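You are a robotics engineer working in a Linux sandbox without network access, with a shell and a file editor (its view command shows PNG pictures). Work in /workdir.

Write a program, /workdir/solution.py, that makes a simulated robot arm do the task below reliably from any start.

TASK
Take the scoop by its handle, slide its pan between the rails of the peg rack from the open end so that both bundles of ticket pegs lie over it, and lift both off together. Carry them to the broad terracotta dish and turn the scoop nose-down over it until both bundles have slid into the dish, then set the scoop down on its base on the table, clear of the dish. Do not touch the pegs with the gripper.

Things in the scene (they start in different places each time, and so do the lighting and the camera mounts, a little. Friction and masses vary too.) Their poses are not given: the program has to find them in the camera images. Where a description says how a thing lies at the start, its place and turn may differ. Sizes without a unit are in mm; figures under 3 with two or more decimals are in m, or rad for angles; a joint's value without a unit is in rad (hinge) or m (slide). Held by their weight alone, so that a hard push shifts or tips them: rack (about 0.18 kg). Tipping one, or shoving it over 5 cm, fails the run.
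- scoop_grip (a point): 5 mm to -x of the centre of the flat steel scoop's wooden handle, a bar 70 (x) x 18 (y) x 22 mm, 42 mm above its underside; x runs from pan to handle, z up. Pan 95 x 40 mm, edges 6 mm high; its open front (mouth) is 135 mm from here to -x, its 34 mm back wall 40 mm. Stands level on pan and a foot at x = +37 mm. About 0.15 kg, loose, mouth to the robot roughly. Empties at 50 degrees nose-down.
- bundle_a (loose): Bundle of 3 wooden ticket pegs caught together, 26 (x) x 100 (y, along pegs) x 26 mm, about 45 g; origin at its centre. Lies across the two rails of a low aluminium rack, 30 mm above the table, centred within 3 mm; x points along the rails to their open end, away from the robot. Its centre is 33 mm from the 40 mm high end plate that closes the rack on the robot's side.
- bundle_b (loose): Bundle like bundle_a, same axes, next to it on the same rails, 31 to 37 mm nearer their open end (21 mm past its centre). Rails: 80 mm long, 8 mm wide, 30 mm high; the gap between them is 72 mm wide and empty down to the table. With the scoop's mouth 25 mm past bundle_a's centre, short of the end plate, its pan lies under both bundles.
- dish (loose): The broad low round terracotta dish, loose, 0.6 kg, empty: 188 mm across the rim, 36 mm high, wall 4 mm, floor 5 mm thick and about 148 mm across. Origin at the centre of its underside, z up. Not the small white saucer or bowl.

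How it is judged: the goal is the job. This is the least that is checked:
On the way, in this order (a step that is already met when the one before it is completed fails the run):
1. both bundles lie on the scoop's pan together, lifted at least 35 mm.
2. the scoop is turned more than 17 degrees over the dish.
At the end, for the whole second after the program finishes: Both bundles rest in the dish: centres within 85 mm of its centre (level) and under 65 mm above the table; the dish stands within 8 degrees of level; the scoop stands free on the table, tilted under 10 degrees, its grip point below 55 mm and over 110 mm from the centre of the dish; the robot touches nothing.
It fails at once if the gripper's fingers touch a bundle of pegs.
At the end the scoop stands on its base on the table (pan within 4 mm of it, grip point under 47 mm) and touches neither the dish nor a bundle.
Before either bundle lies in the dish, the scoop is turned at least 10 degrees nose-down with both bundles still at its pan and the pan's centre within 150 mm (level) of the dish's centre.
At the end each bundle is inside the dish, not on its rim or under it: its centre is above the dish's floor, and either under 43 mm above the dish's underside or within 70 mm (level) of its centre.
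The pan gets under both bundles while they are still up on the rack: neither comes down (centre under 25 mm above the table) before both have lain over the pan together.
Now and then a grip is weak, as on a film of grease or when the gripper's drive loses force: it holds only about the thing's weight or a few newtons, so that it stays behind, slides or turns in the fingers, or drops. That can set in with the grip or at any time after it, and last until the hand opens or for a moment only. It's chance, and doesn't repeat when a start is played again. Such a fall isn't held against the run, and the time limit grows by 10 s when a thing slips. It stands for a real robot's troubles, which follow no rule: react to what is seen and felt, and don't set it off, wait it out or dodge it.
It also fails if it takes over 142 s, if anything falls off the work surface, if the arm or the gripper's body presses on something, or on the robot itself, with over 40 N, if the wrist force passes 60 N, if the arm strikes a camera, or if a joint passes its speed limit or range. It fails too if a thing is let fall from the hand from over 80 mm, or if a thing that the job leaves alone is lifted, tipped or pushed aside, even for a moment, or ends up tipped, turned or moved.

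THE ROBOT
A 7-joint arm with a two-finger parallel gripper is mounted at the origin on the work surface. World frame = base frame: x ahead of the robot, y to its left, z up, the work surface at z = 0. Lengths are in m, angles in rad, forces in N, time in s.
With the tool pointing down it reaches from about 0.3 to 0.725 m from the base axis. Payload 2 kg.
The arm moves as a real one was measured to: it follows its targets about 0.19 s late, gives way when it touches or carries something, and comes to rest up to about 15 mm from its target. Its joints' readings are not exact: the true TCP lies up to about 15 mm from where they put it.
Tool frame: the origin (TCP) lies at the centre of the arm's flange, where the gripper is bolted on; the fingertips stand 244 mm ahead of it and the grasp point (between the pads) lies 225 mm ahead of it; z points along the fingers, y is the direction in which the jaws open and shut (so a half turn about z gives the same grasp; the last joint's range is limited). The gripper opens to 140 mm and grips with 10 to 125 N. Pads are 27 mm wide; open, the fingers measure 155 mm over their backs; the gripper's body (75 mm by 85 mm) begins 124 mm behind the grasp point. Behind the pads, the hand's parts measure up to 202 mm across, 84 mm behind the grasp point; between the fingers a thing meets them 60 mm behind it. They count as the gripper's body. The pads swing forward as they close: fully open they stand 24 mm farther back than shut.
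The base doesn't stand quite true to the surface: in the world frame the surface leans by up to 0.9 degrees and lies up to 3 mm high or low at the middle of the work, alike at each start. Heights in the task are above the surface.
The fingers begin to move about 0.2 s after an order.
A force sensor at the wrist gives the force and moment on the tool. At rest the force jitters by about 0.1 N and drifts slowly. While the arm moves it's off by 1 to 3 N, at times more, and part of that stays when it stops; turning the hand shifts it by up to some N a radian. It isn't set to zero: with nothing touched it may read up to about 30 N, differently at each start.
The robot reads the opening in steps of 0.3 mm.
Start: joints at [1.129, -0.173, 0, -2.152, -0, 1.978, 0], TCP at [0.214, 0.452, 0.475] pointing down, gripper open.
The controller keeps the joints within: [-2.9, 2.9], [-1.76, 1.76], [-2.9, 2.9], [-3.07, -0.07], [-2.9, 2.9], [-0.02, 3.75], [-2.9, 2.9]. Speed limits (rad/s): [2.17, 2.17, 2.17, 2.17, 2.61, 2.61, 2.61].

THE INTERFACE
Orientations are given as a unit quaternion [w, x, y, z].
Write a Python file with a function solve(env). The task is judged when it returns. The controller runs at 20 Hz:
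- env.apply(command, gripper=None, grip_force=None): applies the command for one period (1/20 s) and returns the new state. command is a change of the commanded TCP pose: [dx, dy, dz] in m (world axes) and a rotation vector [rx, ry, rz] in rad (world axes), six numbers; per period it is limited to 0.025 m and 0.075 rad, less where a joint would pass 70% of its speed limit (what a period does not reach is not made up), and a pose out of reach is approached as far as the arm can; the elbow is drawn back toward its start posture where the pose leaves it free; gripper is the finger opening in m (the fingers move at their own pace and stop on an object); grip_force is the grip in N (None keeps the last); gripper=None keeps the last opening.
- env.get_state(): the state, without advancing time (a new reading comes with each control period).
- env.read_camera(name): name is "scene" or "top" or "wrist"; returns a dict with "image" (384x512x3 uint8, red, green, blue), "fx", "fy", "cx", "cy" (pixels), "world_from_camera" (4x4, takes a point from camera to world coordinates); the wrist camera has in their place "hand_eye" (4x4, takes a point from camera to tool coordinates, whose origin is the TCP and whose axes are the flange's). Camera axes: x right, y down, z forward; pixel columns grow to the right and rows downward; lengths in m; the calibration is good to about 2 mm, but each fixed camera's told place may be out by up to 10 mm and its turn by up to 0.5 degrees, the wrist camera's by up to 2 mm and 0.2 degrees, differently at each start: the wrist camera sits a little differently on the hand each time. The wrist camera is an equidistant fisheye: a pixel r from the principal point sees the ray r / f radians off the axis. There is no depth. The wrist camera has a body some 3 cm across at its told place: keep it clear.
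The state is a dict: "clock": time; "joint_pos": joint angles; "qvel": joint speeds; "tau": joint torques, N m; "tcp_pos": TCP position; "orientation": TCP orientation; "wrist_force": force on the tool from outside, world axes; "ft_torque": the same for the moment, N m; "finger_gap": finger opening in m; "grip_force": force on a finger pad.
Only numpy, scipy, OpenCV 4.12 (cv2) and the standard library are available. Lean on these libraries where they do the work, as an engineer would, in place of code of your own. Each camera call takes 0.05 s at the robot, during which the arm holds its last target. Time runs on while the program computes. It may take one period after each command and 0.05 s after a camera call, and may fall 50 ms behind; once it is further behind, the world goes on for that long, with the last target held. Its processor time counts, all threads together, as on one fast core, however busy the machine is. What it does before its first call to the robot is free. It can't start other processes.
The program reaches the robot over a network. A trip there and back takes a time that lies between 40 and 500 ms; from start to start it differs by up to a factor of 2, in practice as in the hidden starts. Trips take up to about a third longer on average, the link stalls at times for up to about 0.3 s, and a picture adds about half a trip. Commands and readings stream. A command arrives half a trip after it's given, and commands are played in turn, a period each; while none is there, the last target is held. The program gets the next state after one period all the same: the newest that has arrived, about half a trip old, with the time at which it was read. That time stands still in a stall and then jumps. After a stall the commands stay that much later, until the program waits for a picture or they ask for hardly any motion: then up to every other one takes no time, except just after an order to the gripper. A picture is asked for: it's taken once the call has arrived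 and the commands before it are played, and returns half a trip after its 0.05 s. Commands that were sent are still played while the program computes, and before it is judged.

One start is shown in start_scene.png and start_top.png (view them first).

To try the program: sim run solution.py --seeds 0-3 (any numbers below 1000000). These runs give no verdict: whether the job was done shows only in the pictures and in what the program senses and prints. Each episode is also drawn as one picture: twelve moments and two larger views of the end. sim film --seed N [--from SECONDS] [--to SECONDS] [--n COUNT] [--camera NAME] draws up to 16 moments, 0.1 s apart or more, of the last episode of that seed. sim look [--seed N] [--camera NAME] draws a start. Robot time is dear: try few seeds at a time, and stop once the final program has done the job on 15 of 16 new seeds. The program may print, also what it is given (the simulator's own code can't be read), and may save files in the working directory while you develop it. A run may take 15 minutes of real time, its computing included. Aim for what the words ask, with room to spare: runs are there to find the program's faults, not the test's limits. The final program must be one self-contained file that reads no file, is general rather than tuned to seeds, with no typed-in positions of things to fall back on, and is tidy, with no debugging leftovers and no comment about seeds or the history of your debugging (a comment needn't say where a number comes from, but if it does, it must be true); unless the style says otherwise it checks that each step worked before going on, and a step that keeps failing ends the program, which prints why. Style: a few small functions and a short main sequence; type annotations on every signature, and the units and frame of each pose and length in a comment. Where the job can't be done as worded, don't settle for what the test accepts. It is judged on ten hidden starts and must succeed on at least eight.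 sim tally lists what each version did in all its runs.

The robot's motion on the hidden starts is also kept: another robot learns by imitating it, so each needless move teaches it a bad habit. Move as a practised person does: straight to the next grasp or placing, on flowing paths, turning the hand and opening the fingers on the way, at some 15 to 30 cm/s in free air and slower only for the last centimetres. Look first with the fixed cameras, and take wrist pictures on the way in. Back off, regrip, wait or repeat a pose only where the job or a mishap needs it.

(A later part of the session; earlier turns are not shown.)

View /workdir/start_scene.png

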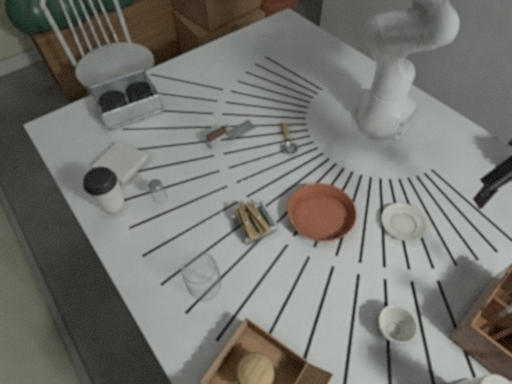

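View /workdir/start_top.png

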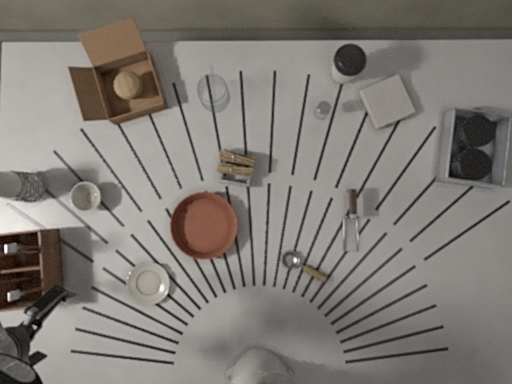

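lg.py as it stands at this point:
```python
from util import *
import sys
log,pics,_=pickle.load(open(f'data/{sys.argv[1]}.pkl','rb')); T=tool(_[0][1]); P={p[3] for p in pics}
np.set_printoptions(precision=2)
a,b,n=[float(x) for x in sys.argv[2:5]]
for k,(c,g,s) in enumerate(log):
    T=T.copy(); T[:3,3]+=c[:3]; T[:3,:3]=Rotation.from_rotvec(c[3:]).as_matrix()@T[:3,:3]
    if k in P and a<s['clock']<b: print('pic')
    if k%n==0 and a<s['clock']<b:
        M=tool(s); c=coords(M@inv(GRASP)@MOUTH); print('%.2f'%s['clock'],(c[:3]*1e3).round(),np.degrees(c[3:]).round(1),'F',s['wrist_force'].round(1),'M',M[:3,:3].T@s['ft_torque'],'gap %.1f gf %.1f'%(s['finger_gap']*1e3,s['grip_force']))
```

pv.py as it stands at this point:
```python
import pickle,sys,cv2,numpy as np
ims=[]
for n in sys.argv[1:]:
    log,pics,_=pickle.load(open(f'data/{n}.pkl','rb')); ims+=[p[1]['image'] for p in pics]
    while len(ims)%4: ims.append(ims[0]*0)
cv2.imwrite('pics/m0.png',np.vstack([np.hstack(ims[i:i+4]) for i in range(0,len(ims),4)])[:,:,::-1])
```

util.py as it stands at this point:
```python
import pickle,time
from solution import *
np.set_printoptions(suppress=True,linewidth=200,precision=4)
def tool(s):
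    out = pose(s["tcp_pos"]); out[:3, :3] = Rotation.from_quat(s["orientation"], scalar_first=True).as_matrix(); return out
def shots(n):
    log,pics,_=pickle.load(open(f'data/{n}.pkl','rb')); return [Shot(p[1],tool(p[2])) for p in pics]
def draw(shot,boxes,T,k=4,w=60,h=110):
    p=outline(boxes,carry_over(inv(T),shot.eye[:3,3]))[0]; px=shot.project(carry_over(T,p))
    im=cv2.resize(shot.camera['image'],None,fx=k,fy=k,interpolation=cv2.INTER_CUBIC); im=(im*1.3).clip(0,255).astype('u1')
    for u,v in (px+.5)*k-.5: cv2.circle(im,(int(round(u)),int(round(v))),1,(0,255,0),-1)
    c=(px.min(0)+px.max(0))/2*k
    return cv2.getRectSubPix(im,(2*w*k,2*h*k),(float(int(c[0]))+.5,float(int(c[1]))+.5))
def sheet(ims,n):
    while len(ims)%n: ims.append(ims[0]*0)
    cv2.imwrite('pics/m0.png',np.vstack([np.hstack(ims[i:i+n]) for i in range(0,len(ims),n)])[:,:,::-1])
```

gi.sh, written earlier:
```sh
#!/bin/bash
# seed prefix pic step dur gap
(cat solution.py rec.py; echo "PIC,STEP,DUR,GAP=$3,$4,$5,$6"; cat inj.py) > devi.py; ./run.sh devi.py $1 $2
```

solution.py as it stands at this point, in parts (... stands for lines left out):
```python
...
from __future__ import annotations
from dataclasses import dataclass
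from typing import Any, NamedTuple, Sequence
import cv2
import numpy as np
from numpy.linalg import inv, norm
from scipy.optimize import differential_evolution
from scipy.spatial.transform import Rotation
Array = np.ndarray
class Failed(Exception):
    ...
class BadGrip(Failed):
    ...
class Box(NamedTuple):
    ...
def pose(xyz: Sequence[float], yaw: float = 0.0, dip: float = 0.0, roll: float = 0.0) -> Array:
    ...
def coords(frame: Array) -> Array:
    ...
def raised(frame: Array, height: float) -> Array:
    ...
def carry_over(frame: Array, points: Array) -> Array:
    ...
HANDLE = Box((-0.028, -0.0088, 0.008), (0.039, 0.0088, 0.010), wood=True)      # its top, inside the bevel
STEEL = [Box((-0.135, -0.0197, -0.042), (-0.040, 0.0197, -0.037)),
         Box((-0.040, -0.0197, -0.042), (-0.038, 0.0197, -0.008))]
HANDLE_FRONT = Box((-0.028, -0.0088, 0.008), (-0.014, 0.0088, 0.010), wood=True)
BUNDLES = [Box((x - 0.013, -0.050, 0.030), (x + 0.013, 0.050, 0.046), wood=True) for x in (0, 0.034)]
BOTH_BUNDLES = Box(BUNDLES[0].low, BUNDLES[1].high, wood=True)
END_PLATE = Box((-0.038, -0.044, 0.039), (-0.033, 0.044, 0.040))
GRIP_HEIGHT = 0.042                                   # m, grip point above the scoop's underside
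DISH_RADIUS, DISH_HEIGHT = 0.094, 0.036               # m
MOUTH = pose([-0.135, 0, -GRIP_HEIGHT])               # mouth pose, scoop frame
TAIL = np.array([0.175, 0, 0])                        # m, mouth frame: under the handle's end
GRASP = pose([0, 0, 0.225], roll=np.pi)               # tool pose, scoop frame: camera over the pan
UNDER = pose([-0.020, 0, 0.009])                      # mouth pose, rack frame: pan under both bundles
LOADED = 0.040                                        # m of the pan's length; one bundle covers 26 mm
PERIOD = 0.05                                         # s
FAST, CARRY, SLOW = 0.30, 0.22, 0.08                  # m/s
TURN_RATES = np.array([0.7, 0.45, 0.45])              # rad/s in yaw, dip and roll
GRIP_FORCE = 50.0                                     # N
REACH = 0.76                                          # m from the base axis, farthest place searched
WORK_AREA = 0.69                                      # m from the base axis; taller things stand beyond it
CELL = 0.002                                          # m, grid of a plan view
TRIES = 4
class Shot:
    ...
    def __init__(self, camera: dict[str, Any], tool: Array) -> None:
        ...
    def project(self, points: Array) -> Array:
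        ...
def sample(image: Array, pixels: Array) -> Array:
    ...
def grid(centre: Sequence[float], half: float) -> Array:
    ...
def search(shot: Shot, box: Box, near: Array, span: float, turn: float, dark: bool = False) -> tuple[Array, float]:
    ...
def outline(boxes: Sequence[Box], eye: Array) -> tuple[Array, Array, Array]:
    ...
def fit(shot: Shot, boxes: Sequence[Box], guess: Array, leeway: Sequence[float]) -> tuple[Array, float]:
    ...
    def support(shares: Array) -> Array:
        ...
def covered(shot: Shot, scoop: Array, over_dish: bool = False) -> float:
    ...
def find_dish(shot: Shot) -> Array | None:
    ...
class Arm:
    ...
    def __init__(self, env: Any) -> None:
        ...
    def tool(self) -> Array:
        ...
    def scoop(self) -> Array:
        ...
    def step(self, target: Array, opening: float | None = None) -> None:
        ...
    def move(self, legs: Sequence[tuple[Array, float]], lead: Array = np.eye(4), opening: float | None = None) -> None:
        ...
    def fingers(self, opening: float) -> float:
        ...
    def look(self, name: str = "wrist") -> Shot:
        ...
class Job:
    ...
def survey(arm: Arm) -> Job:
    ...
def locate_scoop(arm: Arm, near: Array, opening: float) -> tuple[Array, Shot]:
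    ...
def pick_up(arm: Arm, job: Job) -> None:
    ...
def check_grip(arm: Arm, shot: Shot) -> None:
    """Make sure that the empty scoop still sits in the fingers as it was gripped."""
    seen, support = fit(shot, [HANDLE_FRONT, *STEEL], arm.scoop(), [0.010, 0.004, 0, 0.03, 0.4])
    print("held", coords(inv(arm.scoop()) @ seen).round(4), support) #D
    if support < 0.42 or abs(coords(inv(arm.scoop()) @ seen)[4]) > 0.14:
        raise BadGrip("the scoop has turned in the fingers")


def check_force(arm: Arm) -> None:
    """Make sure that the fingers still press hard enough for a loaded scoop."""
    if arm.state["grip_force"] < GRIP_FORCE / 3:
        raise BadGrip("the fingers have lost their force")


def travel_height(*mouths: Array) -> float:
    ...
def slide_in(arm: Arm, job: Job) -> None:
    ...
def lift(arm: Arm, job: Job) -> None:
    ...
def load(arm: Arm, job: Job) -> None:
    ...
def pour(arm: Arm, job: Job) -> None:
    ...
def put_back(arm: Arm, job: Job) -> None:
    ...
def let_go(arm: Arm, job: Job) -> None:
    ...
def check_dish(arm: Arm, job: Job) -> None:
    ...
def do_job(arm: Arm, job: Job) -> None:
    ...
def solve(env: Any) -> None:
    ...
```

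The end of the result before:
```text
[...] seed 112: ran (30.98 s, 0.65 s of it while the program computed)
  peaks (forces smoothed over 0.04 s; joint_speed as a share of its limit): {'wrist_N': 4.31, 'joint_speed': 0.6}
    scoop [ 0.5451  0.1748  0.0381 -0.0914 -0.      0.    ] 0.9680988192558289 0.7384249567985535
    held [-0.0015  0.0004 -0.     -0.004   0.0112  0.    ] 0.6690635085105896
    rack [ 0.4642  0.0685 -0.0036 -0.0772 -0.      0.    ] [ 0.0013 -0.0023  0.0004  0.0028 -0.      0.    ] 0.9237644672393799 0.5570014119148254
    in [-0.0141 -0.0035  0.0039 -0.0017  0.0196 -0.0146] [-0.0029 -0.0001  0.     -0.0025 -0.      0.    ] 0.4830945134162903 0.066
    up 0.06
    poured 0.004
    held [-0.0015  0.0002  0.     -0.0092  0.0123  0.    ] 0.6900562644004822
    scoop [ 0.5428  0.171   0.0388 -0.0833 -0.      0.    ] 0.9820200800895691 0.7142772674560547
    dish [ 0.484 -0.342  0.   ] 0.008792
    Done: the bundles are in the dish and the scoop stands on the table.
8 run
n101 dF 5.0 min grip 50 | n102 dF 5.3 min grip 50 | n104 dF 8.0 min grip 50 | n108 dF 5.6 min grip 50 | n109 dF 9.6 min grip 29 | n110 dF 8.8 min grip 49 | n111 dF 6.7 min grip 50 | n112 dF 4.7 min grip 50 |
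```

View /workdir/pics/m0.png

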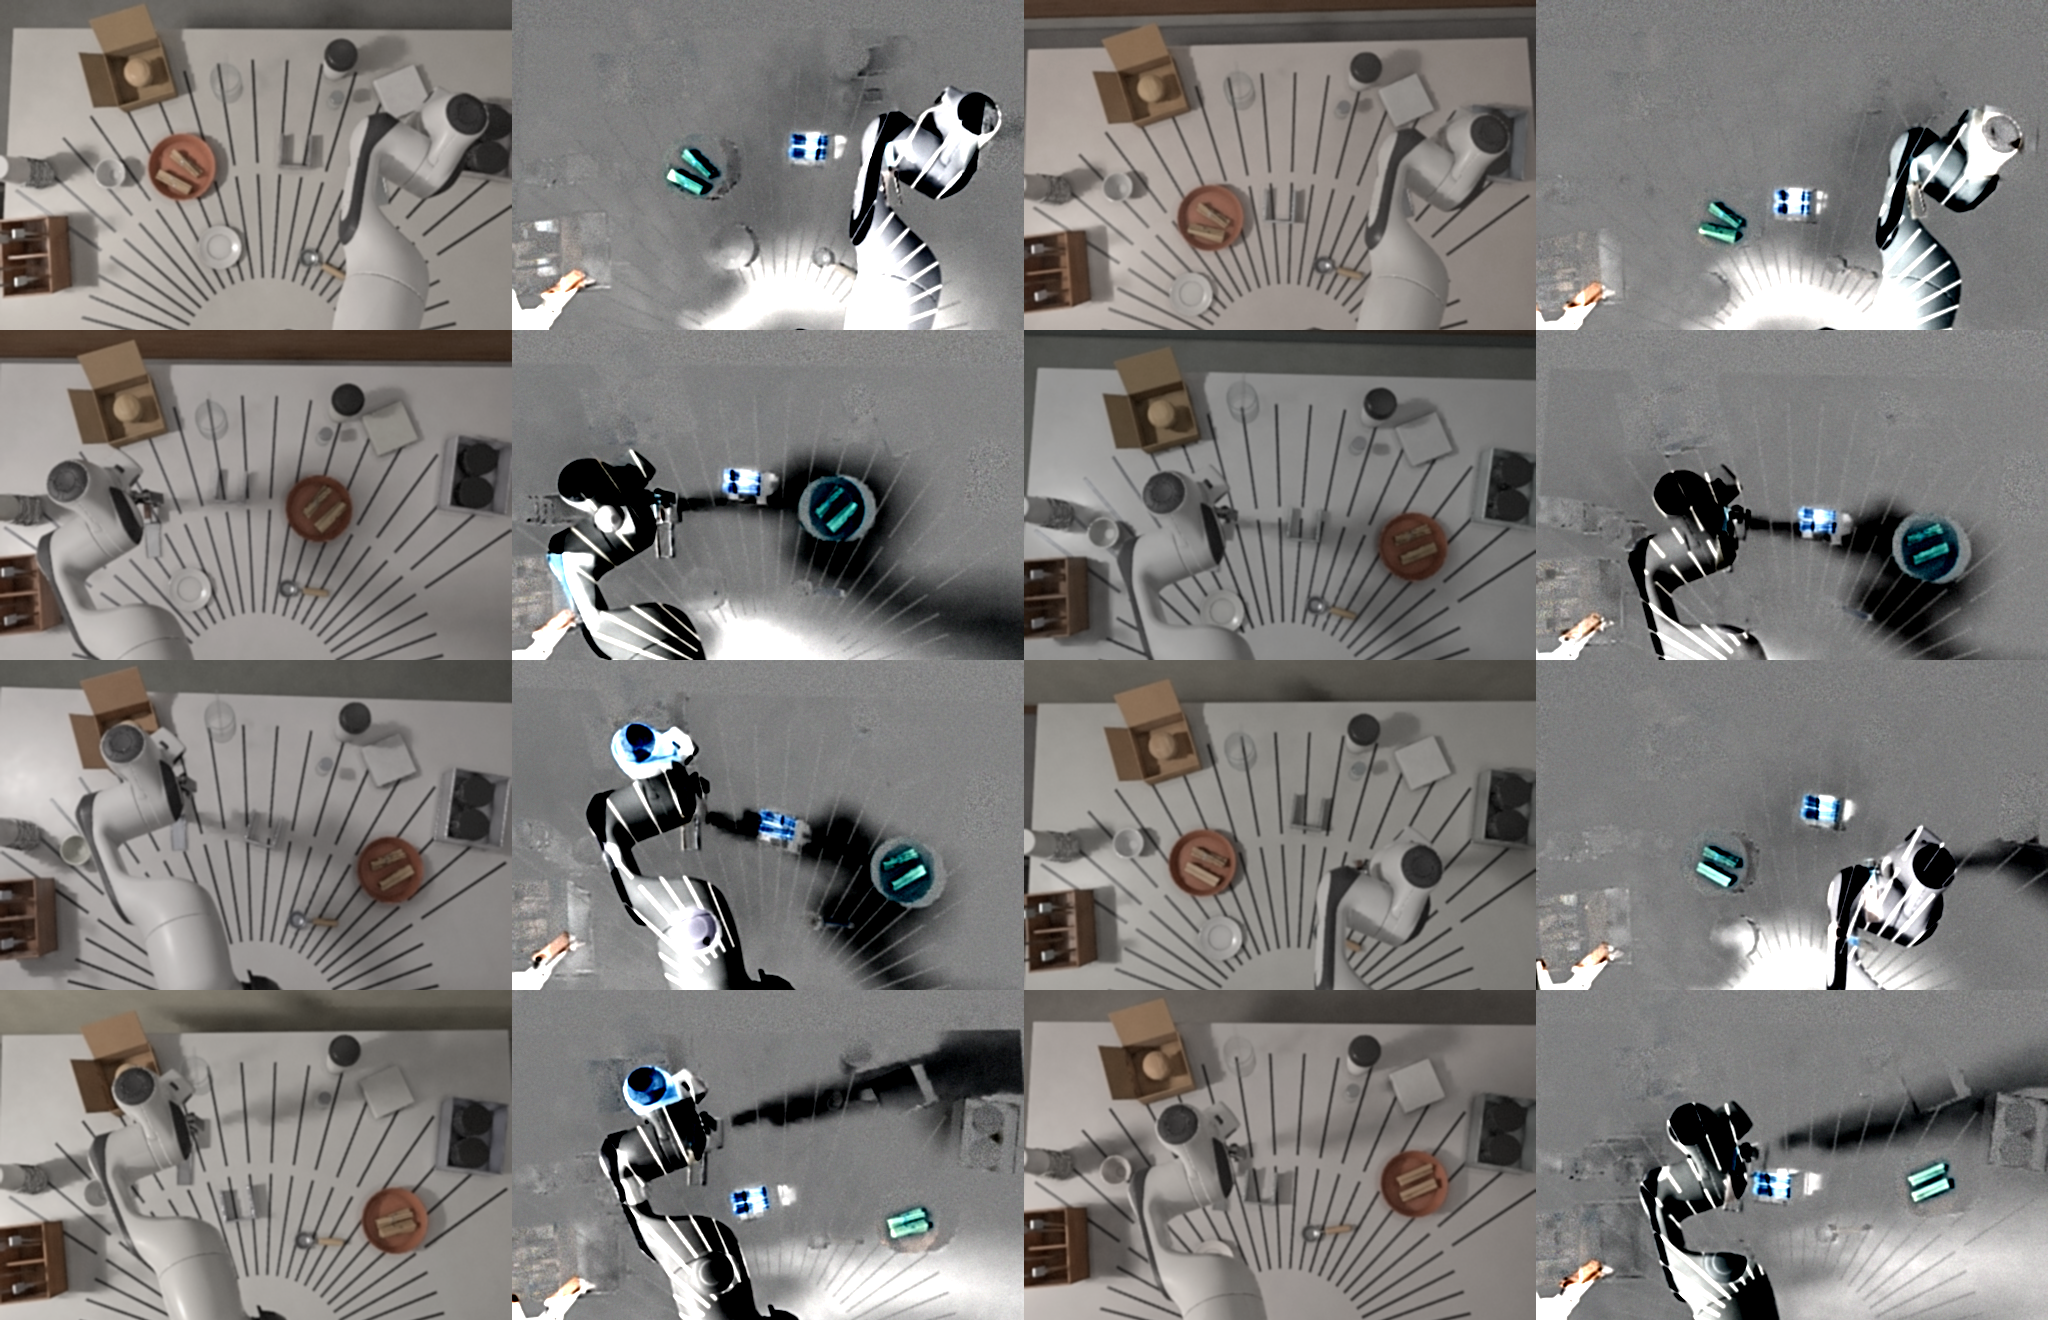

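```bash
cd /workdir; python3 lg.py n109 4.8 17 2 | awk 'NR<45 || NR%3==0'; python3 pv.py n109
```

View /workdir/pics/m0.png

```text
4.87 [485. 218.  86.] [0.9 0.6 0.4] F [ -7.3   6.  -15.1] M [-0.48 -0.36 -0.34] gap 61.0 gf 0.0
4.92 [484. 219.  84.] [1.  0.4 0.4] F [ -7.3   6.3 -14.5] M [-0.48 -0.35 -0.33] gap 50.9 gf 0.0
5.03 [482. 220.  77.] [ 1.1 -0.2  0.3] F [ -6.1   5.  -15.3] M [-0.52 -0.4  -0.33] gap 49.9 gf 0.0
5.10 [482. 221.  70.] [ 1.3 -0.4  0.3] F [ -7.    5.  -13.9] M [-0.49 -0.36 -0.33] gap 49.9 gf 0.0
5.20 [484. 223.  57.] [ 1.7 -0.6  0.3] F [ -6.7   6.8 -14.7] M [-0.47 -0.34 -0.33] gap 49.9 gf 0.0
5.38 [487. 225.  37.] [ 2.6 -0.7  0.2] F [ -8.2   5.2 -14.6] M [-0.46 -0.31 -0.33] gap 49.9 gf 0.0
5.48 [489. 225.  26.] [ 2.9 -0.8  0.2] F [ -7.3   5.8 -16. ] M [-0.47 -0.31 -0.34] gap 49.9 gf 0.0
5.56 [490. 225.  19.] [ 3.  -0.8  0.2] F [ -8.1   6.4 -16.6] M [-0.45 -0.3  -0.33] gap 49.9 gf 0.0
5.63 [490. 225.  13.] [ 3.1 -0.8  0.1] F [ -7.2   5.6 -15.5] M [-0.47 -0.3  -0.32] gap 49.9 gf 0.0
5.73 [490. 225.   8.] [ 3.2 -0.9  0.1] F [ -7.3   5.7 -15.9] M [-0.47 -0.3  -0.33] gap 49.9 gf 0.0
5.73 [490. 225.   8.] [ 3.2 -0.9  0.1] F [ -7.3   5.7 -15.9] M [-0.47 -0.3  -0.33] gap 49.9 gf 0.0
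5.95 [491. 224.   3.] [ 3.3 -0.9  0.1] F [ -7.3   6.2 -15.5] M [-0.47 -0.31 -0.32] gap 49.9 gf 0.0
6.08 [491. 224.   2.] [ 3.4 -0.9  0.2] F [ -7.4   5.5 -15.3] M [-0.48 -0.32 -0.32] gap 49.9 gf 0.0
6.18 [491. 224.   2.] [ 3.5 -0.9  0.2] F [ -7.3   5.6 -15.5] M [-0.48 -0.31 -0.32] gap 49.9 gf 0.0
6.28 [491. 224.   2.] [ 3.6 -0.9  0.2] F [ -7.4   5.6 -15.5] M [-0.49 -0.31 -0.32] gap 49.9 gf 0.0
6.34 [491. 224.   2.] [ 3.6 -0.9  0.2] F [ -7.4   5.6 -15.5] M [-0.48 -0.3  -0.33] gap 40.1 gf 0.0
6.44 [492. 224.   2.] [ 3.7 -0.8  0.2] F [-8.6  3.6 -6.1] M [-1.41 -1.18 -0.39] gap 16.1 gf 47.9
6.56 [493. 224.   2.] [ 3.8 -0.7  0.2] F [ -7.    5.9 -16.1] M [-0.48 -0.2  -0.33] gap 16.1 gf 50.2
6.67 [493. 224.   2.] [ 3.9 -0.8  0.2] F [ -7.4   5.4 -14.3] M [-0.52 -0.36 -0.32] gap 16.1 gf 50.3
6.77 [493. 223.   2.] [ 3.9 -0.8  0.2] F [ -7.2   5.6 -14.8] M [-0.47 -0.26 -0.31] gap 16.7 gf 37.1
6.87 [493. 223.   2.] [ 4.  -0.8  0.2] F [ -7.4   5.6 -14.3] M [-0.5  -0.35 -0.31] gap 16.7 gf 30.3
6.95 [493. 223.   2.] [ 4.  -0.8  0.3] F [ -7.9   5.6 -14. ] M [-0.52 -0.44 -0.3 ] gap 16.7 gf 30.2
7.03 [493. 223.   2.] [ 4.1 -0.8  0.3] F [ -7.9   5.8 -13.8] M [-0.53 -0.45 -0.31] gap 16.7 gf 30.2
7.18 [493. 223.   2.] [ 4.2 -0.8  0.3] F [ -7.9   5.4 -14.2] M [-0.52 -0.45 -0.32] gap 16.7 gf 30.2
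7.27 [493. 223.   2.] [ 4.2 -0.8  0.3] F [ -7.8   5.3 -15.5] M [-0.51 -0.37 -0.33] gap 16.7 gf 30.1
7.37 [494. 223.   3.] [ 4.3 -0.7  0.3] F [ -7.7   4.8 -16.2] M [-0.5  -0.36 -0.34] gap 16.7 gf 29.9
7.48 [499. 224.   7.] [ 4.4 -0.1  0.4] F [ -8.2   5.8 -18.1] M [-0.5  -0.27 -0.33] gap 16.7 gf 29.4
7.58 [501. 225.  16.] [4.5 0.  0.5] F [ -6.3   6.1 -18.6] M [-0.51 -0.27 -0.33] gap 15.8 gf 55.8
7.62 [501. 226.  23.] [4.5 0.  0.5] F [ -7.9   5.2 -18.4] M [-0.5  -0.28 -0.34] gap 15.8 gf 55.8
7.72 [501. 226.  43.] [ 4.6 -0.1  0.6] F [ -8.2   7.3 -18.6] M [-0.49 -0.28 -0.33] gap 15.8 gf 55.8
7.78 [501. 226.  56.] [ 4.7 -0.1  0.6] F [ -6.3   4.9 -17.1] M [-0.5  -0.29 -0.32] gap 15.8 gf 55.8
7.88 [500. 226.  78.] [ 4.6 -0.2  0.7] F [ -7.4   7.6 -16.2] M [-0.43 -0.3  -0.33] gap 15.8 gf 55.8
8.03 [499. 220. 108.] [ 3.3 -0.1  0.9] F [ -7.9   6.4 -16.5] M [-0.21 -0.34 -0.33] gap 15.8 gf 55.8
8.13 [503. 208. 119.] [ 1.3 -0.1  0.9] F [-10.1   7.8 -17.6] M [-0.21 -0.41 -0.35] gap 15.8 gf 55.8
8.28 [513. 174. 125.] [-2.9  0.2  0.4] F [ -5.3   4.6 -18.2] M [-0.41 -0.23 -0.32] gap 15.8 gf 55.8
8.38 [519. 145. 125.] [-6.1  0.1  0.1] F [ -6.2   5.1 -16.6] M [-0.65 -0.23 -0.33] gap 15.8 gf 55.8
8.47 [522. 121. 124.] [-8.7 -0.1 -0.2] F [ -4.9   3.  -17.6] M [-0.78 -0.22 -0.33] gap 15.8 gf 55.8
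pic
9.45 [522. 101. 125.] [-12.9  -0.3  -0.2] F [ -6.9   5.4 -16.4] M [-0.49 -0.31 -0.33] gap 15.8 gf 55.8
9.55 [522. 101. 125.] [-12.9  -0.3  -0.2] F [ -6.9   5.6 -16.5] M [-0.48 -0.3  -0.33] gap 15.8 gf 55.8
9.63 [522. 101. 125.] [-12.9  -0.3  -0.2] F [ -6.7   5.5 -16.3] M [-0.49 -0.3  -0.33] gap 15.8 gf 55.8
9.73 [522. 101. 125.] [-12.9  -0.3  -0.2] F [ -6.7   5.7 -16.3] M [-0.49 -0.31 -0.33] gap 15.8 gf 55.8
9.84 [522. 101. 125.] [-12.9  -0.3  -0.2] F [ -7.    5.4 -16.3] M [-0.49 -0.32 -0.33] gap 15.8 gf 55.8
9.93 [522. 101. 125.] [-12.9  -0.3  -0.2] F [ -6.7   5.7 -16.5] M [-0.48 -0.31 -0.34] gap 15.8 gf 55.8
10.03 [522. 101. 125.] [-12.9  -0.3  -0.2] F [ -6.6   5.8 -16. ] M [-0.44 -0.3  -0.33] gap 15.8 gf 55.8
10.34 [528.  90. 127.] [-13.7   1.4   0.1] F [ -6.8   6.1 -16.7] M [-0.38 -0.42 -0.36] gap 15.8 gf 55.8
10.66 [552.  44. 126.] [-15.1   9.1   0.2] F [ -7.9   5.5 -16.3] M [-0.5  -0.72 -0.43] gap 15.8 gf 55.9
10.79 [562.  25. 122.] [-15.4  12.6   0.3] F [ -8.2   4.3 -15.9] M [-0.51 -0.85 -0.45] gap 15.8 gf 55.9
11.26 [598. -19.  78.] [-14.2  23.8   0. ] F [ -7.2   5.5 -16.6] M [-0.41 -1.32 -0.52] gap 15.8 gf 55.9
11.54 [607. -30.  54.] [-14.   28.1  -0.2] F [ -6.7   5.  -15.9] M [-0.26 -1.46 -0.55] gap 15.8 gf 55.9
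11.84 [604. -34.  15.] [-14.1  30.5  -0.4] F [ -7.1   6.5 -17.8] M [-0.28 -1.67 -0.54] gap 15.8 gf 55.9
12.16 [590. -29.   5.] [-14.5  27.1  -0.3] F [ -7.7   4.7 -16.5] M [-0.28 -1.48 -0.53] gap 15.8 gf 55.9
12.43 [571. -26.   6.] [-14.7  20.2  -0.6] F [ -7.8   6.2 -16.1] M [-0.31 -1.23 -0.5 ] gap 15.8 gf 55.9
12.76 [557. -24.   7.] [-14.7  11.9  -0.9] F [ -7.    6.1 -16.1] M [-0.38 -0.84 -0.44] gap 15.8 gf 55.9
12.94 [550. -22.   8.] [-14.8   8.1  -1. ] F [ -6.7   5.2 -15.5] M [-0.39 -0.63 -0.41] gap 15.8 gf 56.0
pic
14.38 [526. -14.   8.] [-14.8   0.4  -1.1] F [ -7.1   5.3 -15.2] M [-0.46 -0.39 -0.35] gap 15.8 gf 56.0
14.69 [526. -14.   8.] [-14.8   0.4  -1.1] F [ -7.    5.5 -15.2] M [-0.47 -0.39 -0.36] gap 15.8 gf 56.0
14.98 [525. -13.   9.] [-14.7   0.3  -1. ] F [ -6.9   5.6 -16.2] M [-0.46 -0.35 -0.35] gap 15.8 gf 55.9
15.30 [526. -10.  22.] [-14.5  -0.3  -1. ] F [ -6.7   5.6 -16.4] M [-0.44 -0.32 -0.33] gap 15.8 gf 55.9
15.60 [526.  -9.  52.] [-14.7  -1.4  -1.1] F [ -5.9   5.6 -16.3] M [-0.44 -0.15 -0.33] gap 15.8 gf 55.7
16.43 [527.  -9.  65.] [-14.8  -2.   -1.1] F [ -7.    5.7 -18.1] M [-0.47 -0.14 -0.32] gap 15.8 gf 55.7
16.65 [527.  -9.  65.] [-14.8  -2.   -1.1] F [ -6.9   5.5 -17.7] M [-0.47 -0.14 -0.33] gap 15.8 gf 55.7
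```

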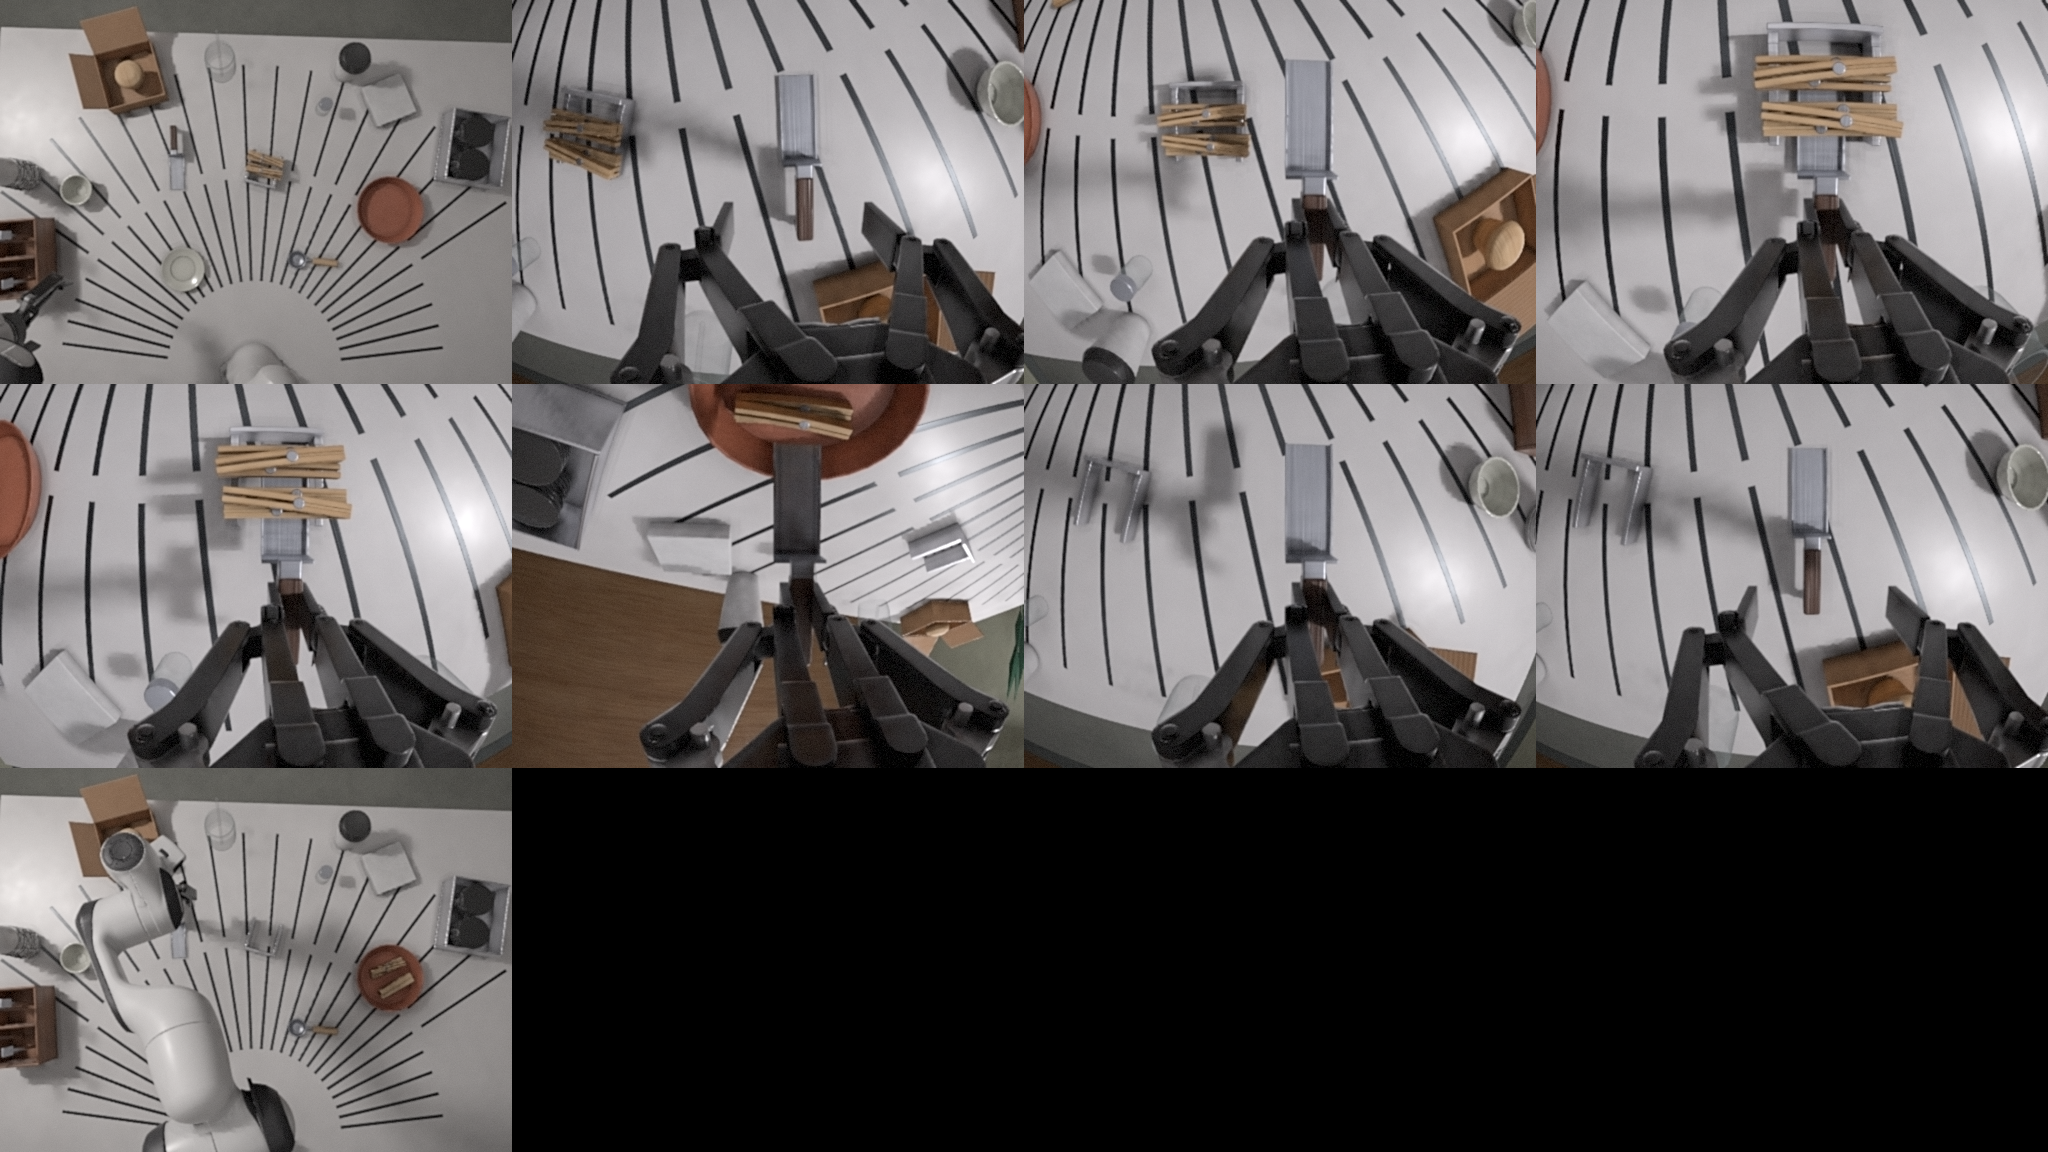

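```bash
cd /workdir; python3 - <<'E'
s=open('solution.py').read()
a=s.index('''    """Make sure that the empty scoop'''); b=s.index("def check_force")
s=s[:a]+'''    """Make sure that the empty scoop still sits in the fingers about as it was gripped; allow for a slight turn."""
    seen, support = fit(shot, [HANDLE_FRONT, *STEEL], arm.scoop(), [0.010, 0.004, 0, 0.03, 0.4])
    dip = coords(inv(arm.scoop()) @ seen)[4]
    print("held", coords(inv(arm.scoop()) @ seen).round(4), support) #D
    if support < 0.42 or abs(dip) > 0.14:
        raise BadGrip("the scoop has turned in the fingers")
    if dip > 0.04:
        arm.grasp = pose([0, 0, 0], dip=-dip) @ arm.grasp


'''+s[b:]
s=s.replace('''arm.state["grip_force"] < GRIP_FORCE / 3''','''arm.state["grip_force"] < 0.75 * GRIP_FORCE''')
open('solution.py','w').write(s)
E
F='\[wrist\|\[top\|survey\|workdir\|printed\|grasp\|1 run'
./gi.sh 0 k 5 55 999 0.01803 | grep -v "$F"; ./gi.sh 2 k 5 70 8 0.03 | grep -v "$F";  ./gi.sh 9 k 5 25 8 0.03 | grep -v "$F"; ./gi.sh 12 k 2 58 8 0.03 | grep -v "$F"
cat > pv2.py <<'E'
from util import *
import sys
ims=[]
for a in sys.argv[1:]:
    n,k=a.split(':'); x=[s.camera['image'] for s in shots(n)][int(k):int(k)+4]; ims+=x+[x[0]*0]*(4-len(x))
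sheet(ims,4)
E
python3 pv2.py k0:5 k2:5 k9:5 k12:2
```

View /workdir/pics/m0.png

```text
seed 0: ran (38.77 s, 0.79 s of it while the program computed)
  peaks (forces smoothed over 0.04 s; joint_speed as a share of its limit): {'wrist_N': 3.93, 'joint_speed': 0.53}
    scoop [ 0.5409  0.3194  0.038  -0.0335 -0.      0.    ] 0.9569153785705566 0.7863150835037231
    held [-0.0025  0.0005  0.      0.011   0.0104  0.    ] 0.6670425534248352
    rack [ 0.5257  0.0268 -0.0035 -0.1455 -0.      0.    ] [ 0.0016 -0.0044  0.0005  0.0145 -0.      0.    ] 0.9302027821540833 0.5676730871200562
    in [-0.016  -0.0031  0.0063 -0.0121  0.0212 -0.0179] [-0.0017 -0.0012  0.      0.0079 -0.      0.    ] 0.45237094163894653 0.066
    up 0.058
    INJECT 18.7667
    poured 0.0
    held [-0.0006 -0.0015 -0.      0.006   0.0447  0.    ] 0.14963334798812866
    Gripping again: the scoop has turned in the fingers.
    scoop [ 0.5206  0.2942  0.0428  0.2422 -0.      0.    ] -0.26793456077575684 0.13508784770965576
    lean [ 0.5229  0.3001  0.0572  0.3348 -0.4666 -0.    ] 0.2232927531003952
    scoop [ 0.6941  0.1875  0.0447  0.7532 -0.      0.    ] 0.002864949405193329 0.19170325994491577
    lean [ 0.6991  0.1852  0.0603  0.7892  0.265  -0.    ] 0.26871633529663086
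    Stopped: the scoop is not to be seen standing on its base.
seed 2: ran (41.33 s, 0.85 s of it while the program computed)
  peaks (forces smoothed over 0.04 s; joint_speed as a share of its limit): {'wrist_N': 3.8, 'joint_speed': 0.32}
    scoop [ 0.5989  0.2963  0.0364  0.0346 -0.      0.    ] 0.9205299019813538 0.7303532361984253
    held [-0.0023 -0.0004  0.      0.0086  0.005   0.    ] 0.6679521799087524
    rack [ 0.5467  0.0154 -0.0052 -0.1435 -0.      0.    ] [-0.0011 -0.0071  0.0003  0.0165 -0.      0.    ] 0.9334736466407776 0.5685414671897888
    in [-0.0167 -0.0044  0.0041 -0.0157  0.0192 -0.0194] [-0.002   0.0001  0.      0.0111 -0.      0.    ] 0.48804888129234314 0.066
    up 0.058
    INJECT 19.2667
    Gripping again: the scoop left the fingers.
    scoop [ 0.6161 -0.168   0.0377  0.3601 -0.      0.    ] -0.3698243498802185 0.1850433051586151
    lean [ 0.6129 -0.1795  0.0452  0.4126 -0.1132  0.    ] 0.21479859948158264
    scoop [ 0.6874 -0.1479  0.0373  0.3256 -0.      0.    ] 0.8637012243270874 0.6106186509132385
    held [-0.0094 -0.0002  0.     -0.0018 -0.0747  0.    ] 0.6087276339530945
    scoop [ 0.5965  0.287   0.0349  0.0613 -0.      0.    ] 0.9069632887840271 0.7445934414863586
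    dish [ 0.508 -0.24   0.   ] 0.008184
    Done: the bundles are in the dish and the scoop stands on the table.
seed 9: ran (35.69 s, 0.81 s of it while the program computed)
  peaks (forces smoothed over 0.04 s; joint_speed as a share of its limit): {'wrist_N': 5.87, 'joint_speed': 0.4}
    scoop [ 0.4743  0.2159  0.0417  0.2481 -0.      0.    ] 0.7511231303215027 0.5883501172065735
    held [-0.0007  0.0003  0.     -0.0077  0.0105 -0.    ] 0.6154471635818481
    rack [ 0.4987  0.047  -0.0012  0.1623 -0.      0.    ] [ 0.002  -0.0051 -0.0009  0.0823 -0.      0.    ] 0.9285950064659119 0.43059977889060974
    in [-0.0172 -0.0041  0.004   0.0011  0.0162 -0.0154] [-0.0021 -0.0006  0.     -0.0068 -0.      0.    ] 0.3640627861022949 0.062
    up 0.058
    INJECT 17.4417
    Gripping again: the scoop left the fingers.
    scoop [ 0.5297 -0.1926  0.0412 -0.0679 -0.      0.    ] -0.3379291594028473 0.18712694942951202
    lean [ 0.513  -0.1866  0.0643 -0.1476 -0.3921  0.    ] 0.33332812786102295
    scoop [ 0.5542 -0.1415  0.0396  0.34   -0.      0.    ] 0.8507947325706482 0.568501353263855
    held [ 0.0038 -0.0005  0.      0.003   0.0005 -0.    ] 0.5660586953163147
    rack [ 0.5186  0.0265 -0.0012  0.3886 -0.      0.    ] [ 0.0186 -0.0226  0.      0.233  -0.      0.    ] 8.141635690383012e-17 0.06406613439321518
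    Stopped: the two bundles do not lie on the rack.
seed 12: ran (40.92 s, 0.83 s of it while the program computed)
  peaks (forces smoothed over 0.04 s; joint_speed as a share of its limit): {'wrist_N': 4.27, 'joint_speed': 0.55}
    scoop [ 0.5521  0.2199  0.0392 -0.0352 -0.      0.    ] 0.904845654964447 0.6733168363571167
    INJECT 6.9
    Gripping again: the scoop left the fingers.
    scoop [ 0.5726  0.0873  0.0441 -0.1445 -0.      0.    ] -0.25128450989723206 0.17387275397777557
    lean [ 0.5711  0.0872  0.0739 -0.0241 -0.4004  0.    ] 0.24211485683918
    scoop [ 0.5856  0.1328  0.0331 -0.529  -0.      0.    ] 0.9375898838043213 0.6359968781471252
    held [-0.0034  0.0003  0.      0.0028 -0.0246  0.    ] 0.6479882597923279
    rack [ 0.5276 -0.0384 -0.0008 -0.4045 -0.      0.    ] [ 0.0012 -0.0042  0.002  -0.0045 -0.      0.    ] 0.8742625713348389 0.5873554944992065
    in [-0.0175 -0.0071  0.0035 -0.0033  0.0193 -0.0113] [-0.001   0.0004  0.      0.0241 -0.      0.    ] 0.5041032433509827 0.06
    up 0.058
    poured 0.004
    held [-0.0033  0.0001 -0.      0.0014 -0.0266  0.    ] 0.659623920917511
    scoop [ 0.5476  0.2132  0.0395 -0.0308 -0.      0.    ] 0.9172513484954834 0.6756809949874878
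    dish [ 0.378 -0.262  0.   ] 0.007728
    Done: the bundles are in the dish and the scoop stands on the table.
```

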